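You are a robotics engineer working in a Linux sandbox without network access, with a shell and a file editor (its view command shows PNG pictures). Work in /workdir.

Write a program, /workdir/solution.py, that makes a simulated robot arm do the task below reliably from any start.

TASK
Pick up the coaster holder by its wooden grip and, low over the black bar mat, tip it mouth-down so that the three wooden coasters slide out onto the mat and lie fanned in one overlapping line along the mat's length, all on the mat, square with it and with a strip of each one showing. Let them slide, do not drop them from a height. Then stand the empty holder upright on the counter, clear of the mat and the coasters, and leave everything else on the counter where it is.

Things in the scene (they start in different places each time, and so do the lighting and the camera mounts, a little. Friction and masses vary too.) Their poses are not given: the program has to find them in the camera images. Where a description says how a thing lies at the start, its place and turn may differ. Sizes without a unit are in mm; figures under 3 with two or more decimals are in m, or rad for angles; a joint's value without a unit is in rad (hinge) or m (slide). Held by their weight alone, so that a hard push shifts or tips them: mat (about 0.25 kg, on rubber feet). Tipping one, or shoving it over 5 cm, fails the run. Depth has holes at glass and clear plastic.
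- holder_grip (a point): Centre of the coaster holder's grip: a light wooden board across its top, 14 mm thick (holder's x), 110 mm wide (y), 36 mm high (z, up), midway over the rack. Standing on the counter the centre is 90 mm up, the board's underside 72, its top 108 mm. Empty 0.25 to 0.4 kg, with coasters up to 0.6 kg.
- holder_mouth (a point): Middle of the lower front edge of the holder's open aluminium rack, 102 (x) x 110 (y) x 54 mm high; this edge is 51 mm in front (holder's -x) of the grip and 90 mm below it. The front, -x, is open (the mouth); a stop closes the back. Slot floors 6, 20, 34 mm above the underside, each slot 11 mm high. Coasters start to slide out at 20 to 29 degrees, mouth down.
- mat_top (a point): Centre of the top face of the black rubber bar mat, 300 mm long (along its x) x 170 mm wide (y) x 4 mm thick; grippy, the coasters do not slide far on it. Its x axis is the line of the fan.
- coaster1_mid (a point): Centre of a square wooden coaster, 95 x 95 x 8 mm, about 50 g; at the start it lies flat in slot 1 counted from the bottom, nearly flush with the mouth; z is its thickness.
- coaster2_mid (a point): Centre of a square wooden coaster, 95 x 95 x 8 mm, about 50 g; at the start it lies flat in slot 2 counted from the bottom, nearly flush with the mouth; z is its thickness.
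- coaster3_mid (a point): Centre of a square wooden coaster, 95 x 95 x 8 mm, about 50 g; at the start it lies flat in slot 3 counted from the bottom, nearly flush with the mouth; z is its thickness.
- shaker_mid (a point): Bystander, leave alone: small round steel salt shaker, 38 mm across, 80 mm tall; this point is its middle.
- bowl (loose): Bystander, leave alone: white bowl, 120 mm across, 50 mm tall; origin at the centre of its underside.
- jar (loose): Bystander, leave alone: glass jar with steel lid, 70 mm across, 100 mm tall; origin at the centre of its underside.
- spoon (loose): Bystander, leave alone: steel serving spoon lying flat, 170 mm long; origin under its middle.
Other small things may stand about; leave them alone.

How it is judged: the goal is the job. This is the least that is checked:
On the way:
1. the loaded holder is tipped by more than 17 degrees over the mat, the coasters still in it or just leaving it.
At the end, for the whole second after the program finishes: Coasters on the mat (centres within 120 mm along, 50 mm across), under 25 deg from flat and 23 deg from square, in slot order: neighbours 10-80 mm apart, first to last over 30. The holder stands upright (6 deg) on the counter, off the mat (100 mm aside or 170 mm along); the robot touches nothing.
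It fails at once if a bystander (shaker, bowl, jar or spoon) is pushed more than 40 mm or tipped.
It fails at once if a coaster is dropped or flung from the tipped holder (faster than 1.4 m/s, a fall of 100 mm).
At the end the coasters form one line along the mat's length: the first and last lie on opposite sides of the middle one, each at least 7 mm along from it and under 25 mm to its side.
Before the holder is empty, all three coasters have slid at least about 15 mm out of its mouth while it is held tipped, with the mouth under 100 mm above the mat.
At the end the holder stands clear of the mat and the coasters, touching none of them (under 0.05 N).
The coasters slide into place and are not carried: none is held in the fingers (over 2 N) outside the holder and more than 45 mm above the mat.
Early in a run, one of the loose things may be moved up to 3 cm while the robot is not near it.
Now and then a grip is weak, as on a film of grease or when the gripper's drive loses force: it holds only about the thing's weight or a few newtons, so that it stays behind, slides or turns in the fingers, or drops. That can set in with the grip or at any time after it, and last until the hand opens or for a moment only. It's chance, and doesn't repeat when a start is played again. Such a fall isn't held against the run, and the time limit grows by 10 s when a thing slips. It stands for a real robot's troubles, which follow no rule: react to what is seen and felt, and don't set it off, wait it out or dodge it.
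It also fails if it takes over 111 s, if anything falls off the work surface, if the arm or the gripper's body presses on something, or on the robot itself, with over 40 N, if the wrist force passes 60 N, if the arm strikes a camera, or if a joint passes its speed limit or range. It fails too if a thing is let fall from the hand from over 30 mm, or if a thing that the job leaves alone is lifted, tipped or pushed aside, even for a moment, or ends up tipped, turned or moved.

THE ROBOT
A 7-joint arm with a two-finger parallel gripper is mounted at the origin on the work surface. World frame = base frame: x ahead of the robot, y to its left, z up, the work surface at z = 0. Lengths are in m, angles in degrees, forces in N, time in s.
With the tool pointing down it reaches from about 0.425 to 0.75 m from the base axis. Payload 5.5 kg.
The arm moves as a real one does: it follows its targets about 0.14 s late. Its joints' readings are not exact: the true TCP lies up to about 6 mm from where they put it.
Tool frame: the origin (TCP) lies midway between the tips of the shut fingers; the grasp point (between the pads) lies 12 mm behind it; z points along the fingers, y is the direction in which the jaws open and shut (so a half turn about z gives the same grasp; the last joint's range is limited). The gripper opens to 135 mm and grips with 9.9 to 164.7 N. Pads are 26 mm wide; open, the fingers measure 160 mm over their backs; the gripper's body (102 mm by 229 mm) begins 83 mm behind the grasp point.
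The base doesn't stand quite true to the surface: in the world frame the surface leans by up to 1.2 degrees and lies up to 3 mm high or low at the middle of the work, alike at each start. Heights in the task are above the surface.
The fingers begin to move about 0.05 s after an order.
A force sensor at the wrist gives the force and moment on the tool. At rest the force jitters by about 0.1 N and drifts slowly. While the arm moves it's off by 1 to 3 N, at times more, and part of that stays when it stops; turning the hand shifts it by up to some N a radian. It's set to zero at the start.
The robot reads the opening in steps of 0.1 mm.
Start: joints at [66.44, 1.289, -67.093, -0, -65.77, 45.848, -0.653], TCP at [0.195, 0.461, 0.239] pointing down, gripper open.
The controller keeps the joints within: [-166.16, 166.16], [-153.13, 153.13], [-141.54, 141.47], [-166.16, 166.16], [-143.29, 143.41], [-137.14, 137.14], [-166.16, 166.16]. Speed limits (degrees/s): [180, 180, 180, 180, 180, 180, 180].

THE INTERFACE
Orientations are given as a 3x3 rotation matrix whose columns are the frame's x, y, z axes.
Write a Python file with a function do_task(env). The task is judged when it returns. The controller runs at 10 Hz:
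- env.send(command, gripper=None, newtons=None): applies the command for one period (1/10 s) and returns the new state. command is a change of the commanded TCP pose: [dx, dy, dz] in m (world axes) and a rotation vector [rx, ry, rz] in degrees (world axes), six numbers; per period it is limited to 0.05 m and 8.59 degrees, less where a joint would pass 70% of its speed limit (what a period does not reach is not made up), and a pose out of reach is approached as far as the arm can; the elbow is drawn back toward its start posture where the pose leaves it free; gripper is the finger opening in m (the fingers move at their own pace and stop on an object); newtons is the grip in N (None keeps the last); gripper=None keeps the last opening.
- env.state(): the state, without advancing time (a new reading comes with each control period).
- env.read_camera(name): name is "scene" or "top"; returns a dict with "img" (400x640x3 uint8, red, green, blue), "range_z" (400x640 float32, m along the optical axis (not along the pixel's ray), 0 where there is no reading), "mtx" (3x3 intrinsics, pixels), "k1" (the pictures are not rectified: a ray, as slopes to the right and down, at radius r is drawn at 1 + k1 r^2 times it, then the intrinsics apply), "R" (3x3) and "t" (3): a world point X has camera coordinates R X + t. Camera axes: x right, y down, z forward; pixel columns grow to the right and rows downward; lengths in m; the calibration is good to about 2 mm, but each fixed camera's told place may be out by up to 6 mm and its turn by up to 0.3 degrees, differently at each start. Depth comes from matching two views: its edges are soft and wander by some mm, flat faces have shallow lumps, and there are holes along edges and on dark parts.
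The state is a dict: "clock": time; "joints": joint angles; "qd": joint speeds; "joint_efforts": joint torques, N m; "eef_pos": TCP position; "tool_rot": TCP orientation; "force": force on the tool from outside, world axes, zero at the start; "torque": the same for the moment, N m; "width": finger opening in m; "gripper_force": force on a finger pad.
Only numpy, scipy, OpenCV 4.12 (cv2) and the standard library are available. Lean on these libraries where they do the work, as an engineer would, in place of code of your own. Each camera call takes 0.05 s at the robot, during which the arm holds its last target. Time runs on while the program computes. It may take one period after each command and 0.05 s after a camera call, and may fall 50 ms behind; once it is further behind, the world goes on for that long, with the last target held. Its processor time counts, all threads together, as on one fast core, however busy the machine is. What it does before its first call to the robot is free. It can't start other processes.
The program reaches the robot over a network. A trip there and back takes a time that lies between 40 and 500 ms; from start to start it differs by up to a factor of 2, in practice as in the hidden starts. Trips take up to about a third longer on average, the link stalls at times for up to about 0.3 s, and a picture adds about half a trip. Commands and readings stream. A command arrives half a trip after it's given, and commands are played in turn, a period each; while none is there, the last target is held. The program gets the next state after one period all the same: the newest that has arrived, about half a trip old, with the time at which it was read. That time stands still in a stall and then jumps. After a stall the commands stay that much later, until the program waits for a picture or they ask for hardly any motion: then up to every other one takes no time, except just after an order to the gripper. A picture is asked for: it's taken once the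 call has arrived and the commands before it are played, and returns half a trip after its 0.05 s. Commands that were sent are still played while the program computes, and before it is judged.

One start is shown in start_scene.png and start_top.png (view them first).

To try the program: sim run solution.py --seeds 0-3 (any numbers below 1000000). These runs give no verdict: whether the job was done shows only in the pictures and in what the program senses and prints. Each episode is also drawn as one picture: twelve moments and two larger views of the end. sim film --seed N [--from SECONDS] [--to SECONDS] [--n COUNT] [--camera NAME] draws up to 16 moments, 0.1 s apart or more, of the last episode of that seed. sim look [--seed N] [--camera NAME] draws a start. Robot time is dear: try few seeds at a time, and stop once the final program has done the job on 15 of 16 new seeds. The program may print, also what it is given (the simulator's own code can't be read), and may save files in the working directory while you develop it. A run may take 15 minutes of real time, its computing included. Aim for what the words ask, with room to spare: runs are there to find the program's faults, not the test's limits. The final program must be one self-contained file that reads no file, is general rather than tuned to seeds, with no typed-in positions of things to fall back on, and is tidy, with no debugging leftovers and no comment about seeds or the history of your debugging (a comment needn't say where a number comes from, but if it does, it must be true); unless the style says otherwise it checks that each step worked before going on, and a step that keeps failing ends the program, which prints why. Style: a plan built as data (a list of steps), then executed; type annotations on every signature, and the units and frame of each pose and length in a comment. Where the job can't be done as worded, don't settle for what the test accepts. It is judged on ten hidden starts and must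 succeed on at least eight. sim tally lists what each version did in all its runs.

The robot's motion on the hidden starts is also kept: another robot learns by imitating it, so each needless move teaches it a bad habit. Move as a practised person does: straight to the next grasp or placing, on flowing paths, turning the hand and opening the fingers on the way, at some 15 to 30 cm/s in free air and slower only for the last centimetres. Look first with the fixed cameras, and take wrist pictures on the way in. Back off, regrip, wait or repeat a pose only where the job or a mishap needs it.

View /workdir/start_scene.png

View /workdir/start_top.png

```bash
cd /workdir; ls -la; sim --help; sim run --help; sim film --help; sim look --help; nproc; python3 -V; python3 -c "import matplotlib"
```

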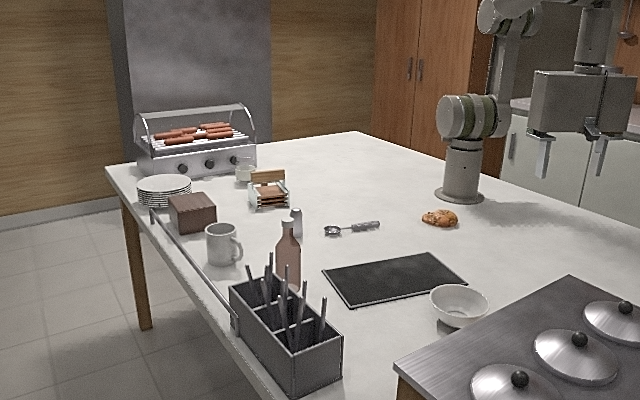

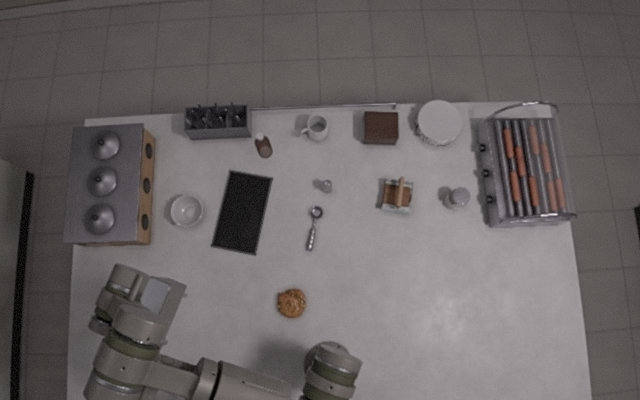

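```text
total 720
drwxr-xr-x  3 agent agent   4096 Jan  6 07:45 .
drwxr-xr-x 23 root  root    4096 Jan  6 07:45 ..
drwxr-xr-x  2 agent agent   4096 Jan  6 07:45 pics
-rw-r--r--  1 agent agent 400708 Jan  1  1970 start_scene.png
-rw-r--r--  1 agent agent 319712 Jan  1  1970 start_top.png
usage: sim [-h] {run,look,film,tally} ...

positional arguments:
  {run,look,film,tally}

options:
  -h, --help            show this help message and exit
usage: sim run [-h] [--seeds SEEDS] [--film] program

positional arguments:
  program

options:
  -h, --help     show this help message and exit
  --seeds SEEDS
  --film
usage: sim film [-h] [--seed SEED] [--from START] [--to STOP] [--n N]
                [--camera CAMERA]

options:
  -h, --help       show this help message and exit
  --seed SEED
  --from START
  --to STOP
  --n N
  --camera CAMERA
usage: sim look [-h] [--seed SEED] [--camera CAMERA]

options:
  -h, --help       show this help message and exit
  --seed SEED
  --camera CAMERA
4
Python 3.13.15
Traceback (most recent call last):
  File "<string>", line 1, in <module>
    import matplotlib
ModuleNotFoundError: No module named 'matplotlib'
```

```bash
cd /workdir; mkdir -p dev data; cat > dev/grab.py <<'E'
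import numpy as np, pickle, time, os
def do_task(env):
    s=env.state()
    out={'s':s}
    for n in ('top','scene'):
        out[n]=[env.read_camera(n) for _ in range(2)]
    print(s); print(env.state()['clock'])
    for n in ('top','scene'):
        print({k:v for k,v in out[n][0].items() if k not in('img','range_z')})
    i=0
    while os.path.exists(f'/workdir/data/g{i}.pkl'): i+=1
    pickle.dump(out,open(f'/workdir/data/g{i}.pkl','wb'))
E
time sim run dev/grab.py --seeds 0-1; ls data pics; sim look --seed 2; sim tally
```

```text
seed 0: ran (2.93 s)
  peaks (forces smoothed over 0.04 s; joint_speed as a share of its limit): {'wrist_N': 0.03, 'joint_speed': 0.0}
  printed:
    {'clock': 0.0, 'joints': array([ 6.64401791e+01,  1.31623263e+00, -6.71256987e+01,  4.34214932e-03,
           -6.57849544e+01,  4.58480878e+01, -6.52701763e-01]), 'qd': array([-0.0644622 , -0.02945348, -0.04425476,  0.00356705,  0.03317679,
            0.09450271,  0.00845516]), 'joint_efforts': array([-3.76322020e-01, -5.16603594e+01,  3.95722438e+01, -2.20761932e+00,
            6.08599048e+00, -1.54540971e-01,  4.07471636e-02]), 'eef_pos': array([0.19444298, 0.46024674, 0.23796716]), 'tool_rot': array([[-3.89212329e-01, -9.21147881e-01, -5.87604759e-04],
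           [-9.21147140e-01,  3.89212763e-01, -1.17130273e-03],
           [ 1.30764630e-03,  8.53849816e-05, -9.99999141e-01]]), 'force': array([0., 0., 0.]), 'torque': array([-0.00211651, -0.00136904, -0.00318357]), 'gripper_force': 0.0, 'width': 0.13520000000000001}
    1.4833
    {'mtx': array([[420.72515834,   0.        , 320.38004449],
           [  0.        , 420.72515834, 205.69345685],
           [  0.        ,   0.        ,   1.        ]]), 'k1': -0.1041969264585059, 'R': array([[-0.02103268, -0.9997002 ,  0.01253571],
           [-0.97928298,  0.01807405, -0.20168829],
           [ 0.20140125, -0.01651806, -0.97936954]]), 't': array([0.00174339, 0.57180438, 1.43410468])}
    {'mtx': array([[474.16750145,   0.        , 324.62721084],
           [  0.        , 474.16750145, 197.37932157],
           [  0.        ,   0.        ,   1.        ]]), 'k1': -0.07801570674985192, 'R': array([[-0.82257663,  0.56855568,  0.01058895],
           [ 0.21423871,  0.32709841, -0.92038492],
           [-0.52675371, -0.75481857, -0.39087014]]), 't': array([ 0.44962664, -0.0577162 ,  1.64201783])}
seed 1: ran (2.83 s)
  peaks (forces smoothed over 0.04 s; joint_speed as a share of its limit): {'wrist_N': 0.03, 'joint_speed': 0.0}
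  printed:
    {'clock': 0.0, 'joints': array([ 6.64404805e+01,  1.31650885e+00, -6.71261190e+01,  4.04214066e-03,
           -6.57848693e+01,  4.58488851e+01, -6.53297498e-01]), 'qd': array([-0.05569697, -0.00719294,  0.07010468,  0.05542171,  0.04070092,
            0.04900433,  0.02562784]), 'joint_efforts': array([-3.70394276e-01, -5.16162514e+01,  3.95934482e+01, -2.15511362e+00,
            6.12528136e+00, -1.37600390e-01,  4.00565502e-02]), 'eef_pos': array([0.19443988, 0.4602395 , 0.23796136]), 'tool_rot': array([[-3.89199670e-01, -9.21153226e-01, -5.92963277e-04],
           [-9.21152453e-01,  3.89200113e-01, -1.19578698e-03],
           [ 1.33228441e-03,  8.08096791e-05, -9.99999109e-01]]), 'force': array([0., 0., 0.]), 'torque': array([ 0.00314157, -0.00718778,  0.00212658]), 'gripper_force': 0.0, 'width': 0.13520000000000001}
    1.4167
    {'mtx': array([[420.72515834,   0.        , 320.38004449],
           [  0.        , 420.72515834, 205.69345685],
           [  0.        ,   0.        ,   1.        ]]), 'k1': -0.1041969264585059, 'R': array([[-0.03534286, -0.99936124,  0.00529168],
           [-0.97765758,  0.03347646, -0.20752102],
           [ 0.20721132, -0.01250783, -0.97821625]]), 't': array([0.02677952, 0.56715247, 1.45508263])}
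    {'mtx': array([[474.16750145,   0.        , 324.62721084],
           [  0.        , 474.16750145, 197.37932157],
           [  0.        ,   0.        ,   1.        ]]), 'k1': -0.07801570674985192, 'R': array([[-0.81393966,  0.58088958,  0.00833841],
           [ 0.21279232,  0.31145772, -0.92612824],
           [-0.54057531, -0.75203815, -0.37711663]]), 't': array([ 0.44277319, -0.06580439,  1.61880558])}
2 run
data:
g0.pkl
g1.pkl

pics:
picture: /workdir/pics/look_1.png
version 1, dev/grab.py: 2 runs, on seeds 0-1; peak wrist force 0 N, highest fall 0 mm, largest shift of a thing to be left alone 0 mm
The program as it stands hasn't run.

real	0m5.872s
user	0m0.035s
sys	0m0.004s
```

```bash
cd /workdir; sim run dev/grab.py --seeds 2-9 >/dev/null; ls data pics; cat > dev/m.py <<'E'
import pickle,cv2,numpy as np
G=[pickle.load(open(f'data/g{i}.pkl','rb')) for i in range(10)]
for n in('top','scene'):
    ims=[g[n][0]['img'][...,::-1] for g in G]
    cv2.imwrite(f'pics/all_{n}.png',np.vstack([np.hstack(ims[i:i+3]) for i in (0,3,6)]))
E
python3 dev/m.py
```

View /workdir/pics/all_top.png

View /workdir/pics/all_scene.png

```text
data:
g0.pkl
g1.pkl
g2.pkl
g3.pkl
g4.pkl
g5.pkl
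g6.pkl
g7.pkl
g8.pkl
g9.pkl

pics:
look_1.png
```

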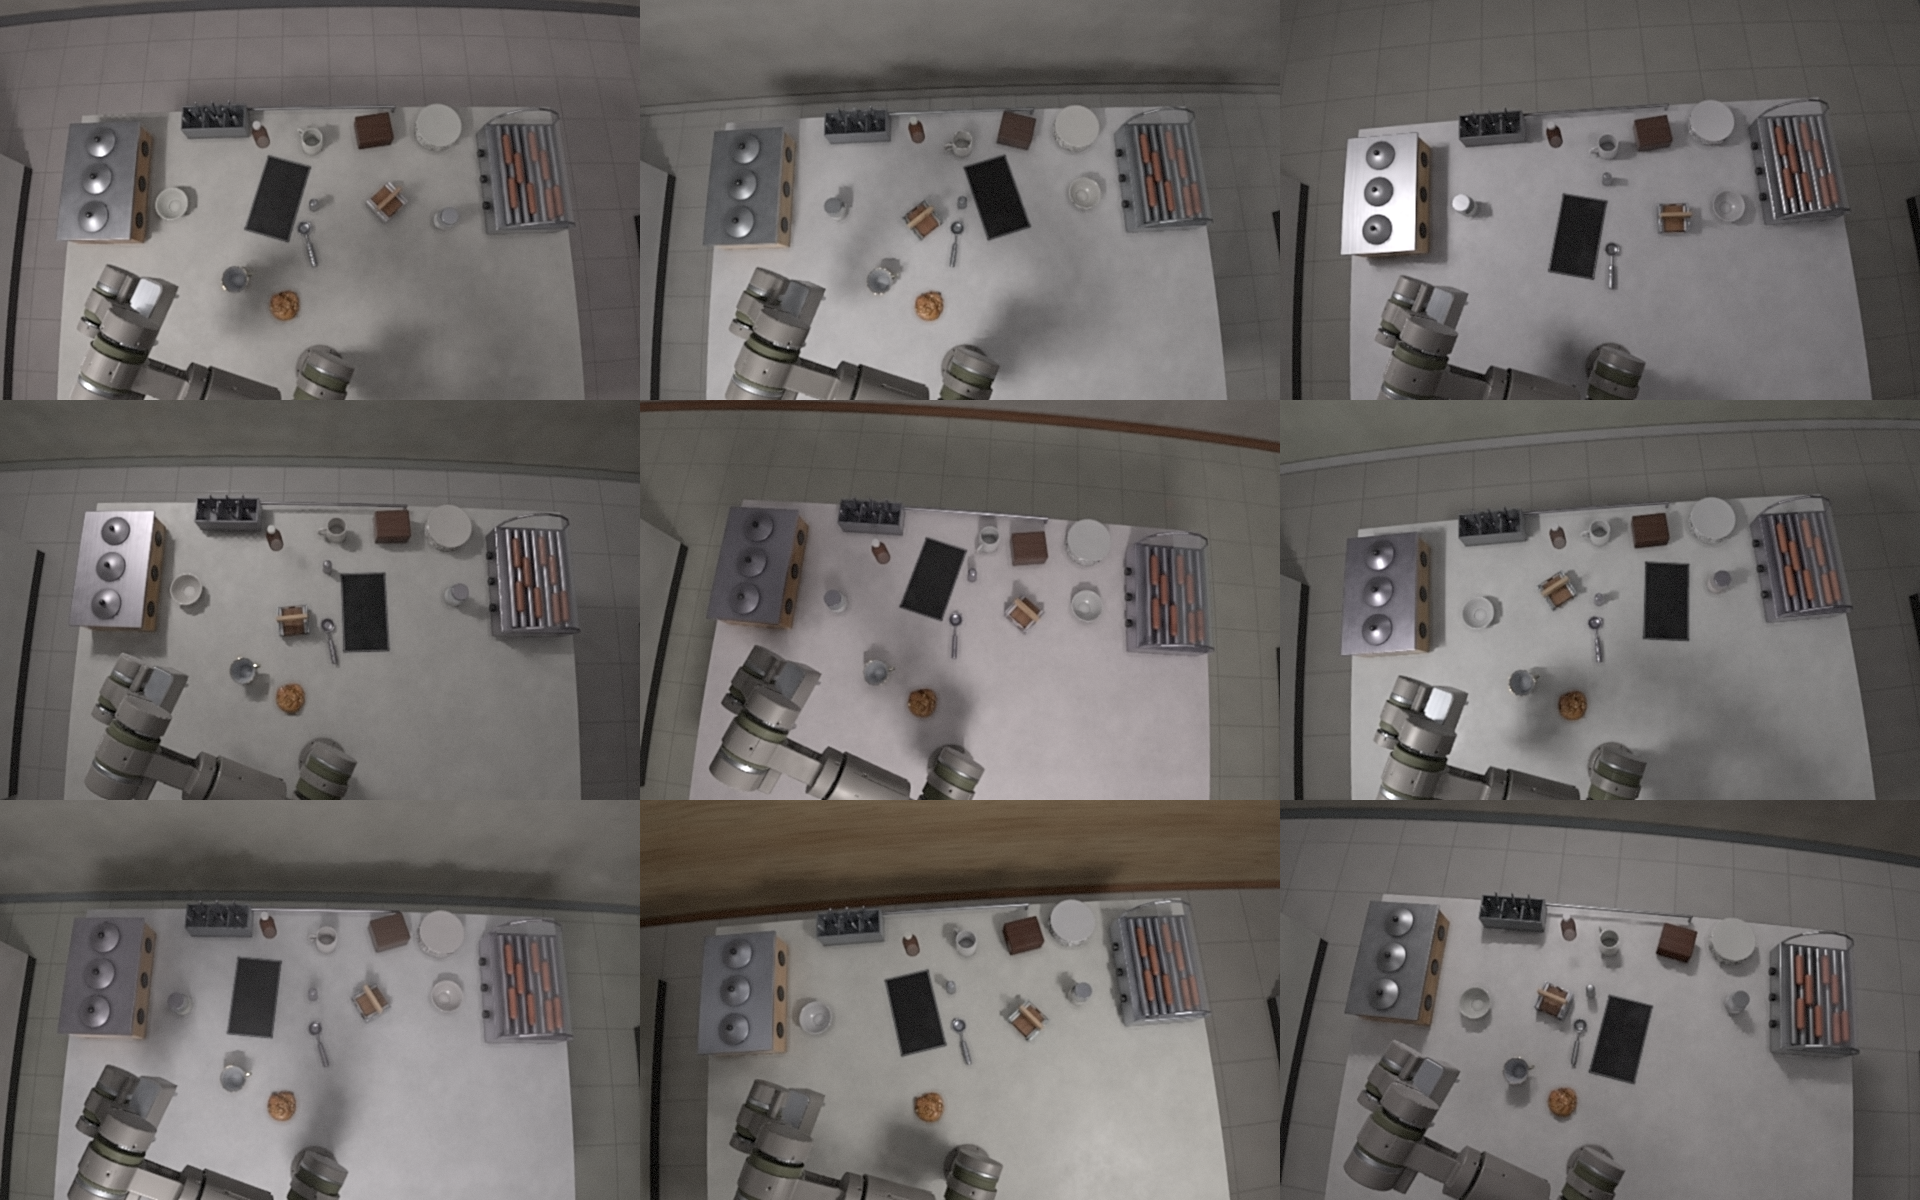

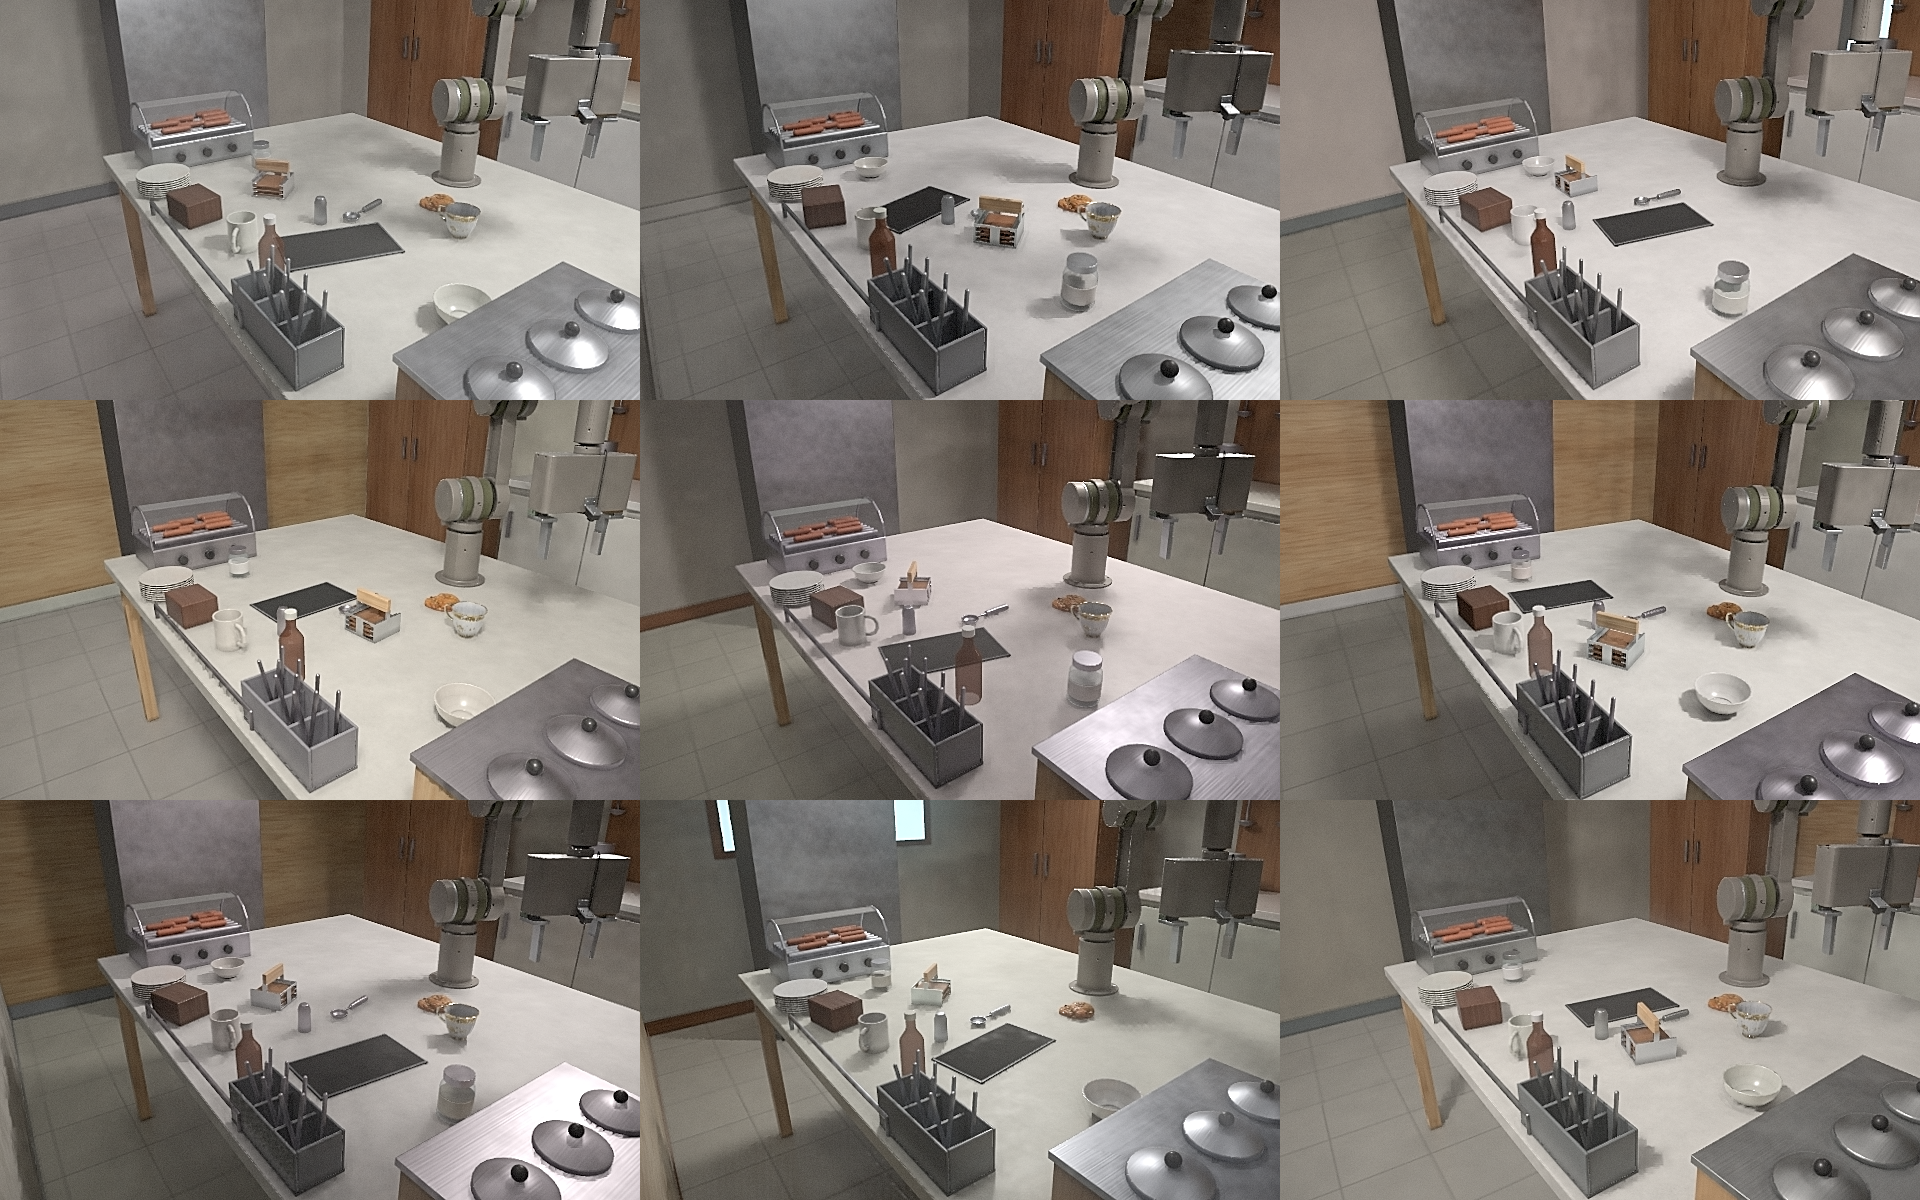

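```bash
cd /workdir; cat > dev/m2.py <<'E'
import pickle,cv2,numpy as np
G=[pickle.load(open(f'data/g{i}.pkl','rb')) for i in range(10)]
def cloud(c):
    v,u=np.mgrid[:400,:640]; K=c['mtx']
    d=np.stack([(u-K[0,2])/K[0,0],(v-K[1,2])/K[1,1]],-1); p=d.copy()
    for _ in range(8): p=d/(1+c['k1']*(p**2).sum(-1,keepdims=True))
    X=np.concatenate([p,np.ones((400,640,1))],-1)*c['range_z'][...,None]
    return (X-c['t'])@c['R']
def proj(c,X):
    p=X@c['R'].T+c['t']; p=p[...,:2]/p[...,2:]; p=p*(1+c['k1']*(p**2).sum(-1,keepdims=True))
    return p*np.diag(c['mtx'])[:2]+c['mtx'][:2,2]
T=[(387,201),(282,219),(395,218),(293,220),(384,213),(277,190),(371,201),(388,219),(274,201)]
rows=[]
for g,(u,v) in zip(G,T):
    X=cloud(g['top'][0]); P=X[v,u]; print(P)
    r=[]
    for n in('top','scene'):
        c=g[n][0]; uu,vv=proj(c,np.array([P[0],P[1],.05])).astype(int); h=30 if n=='top' else 40
        sl=np.s_[vv-h:vv+h,uu-h:uu+h]
        z=cloud(c)[...,2]; zc=cv2.applyColorMap(np.clip((z+.02)/.14*255,0,255).astype(np.uint8),cv2.COLORMAP_TURBO); zc[c['range_z']==0]=0
        r+=[cv2.resize(c['img'][...,::-1][sl],(360,360),interpolation=cv2.INTER_CUBIC),cv2.resize(zc[sl],(360,360),interpolation=cv2.INTER_NEAREST)]
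    rows.append(np.hstack(r))
cv2.imwrite('pics/z1.png',np.vstack(rows[:5]));cv2.imwrite('pics/z2.png',np.vstack(rows[5:]))
o=[]
for n in('top','scene'):
    c=G[0][n][0];z=cloud(c)[...,2]; zc=cv2.applyColorMap(np.clip((z+.02)/.08*255,0,255).astype(np.uint8),cv2.COLORMAP_TURBO); zc[c['range_z']==0]=0;o.append(cv2.resize(zc,None,fx=2,fy=2,interpolation=0))
cv2.imwrite('pics/z3.png',np.vstack(o))
E
python3 dev/m2.py
```

View /workdir/pics/z1.png

View /workdir/pics/z2.png

View /workdir/pics/z3.png

```text
[ 0.5757429  -0.24055138  0.09886785]
[0.25391779 0.02597609 1.54093982]
[ 0.51058661 -0.27180109  0.06537339]
[0.49395966 0.11072264 0.08276755]
[ 0.56362613 -0.22470177  0.04337827]
[0.63268677 0.14454819 0.05829535]
[ 0.59643242 -0.19302496  0.06460352]
[ 0.50495898 -0.25334163  0.06470022]
[0.57158969 0.18213736 0.05117453]
```

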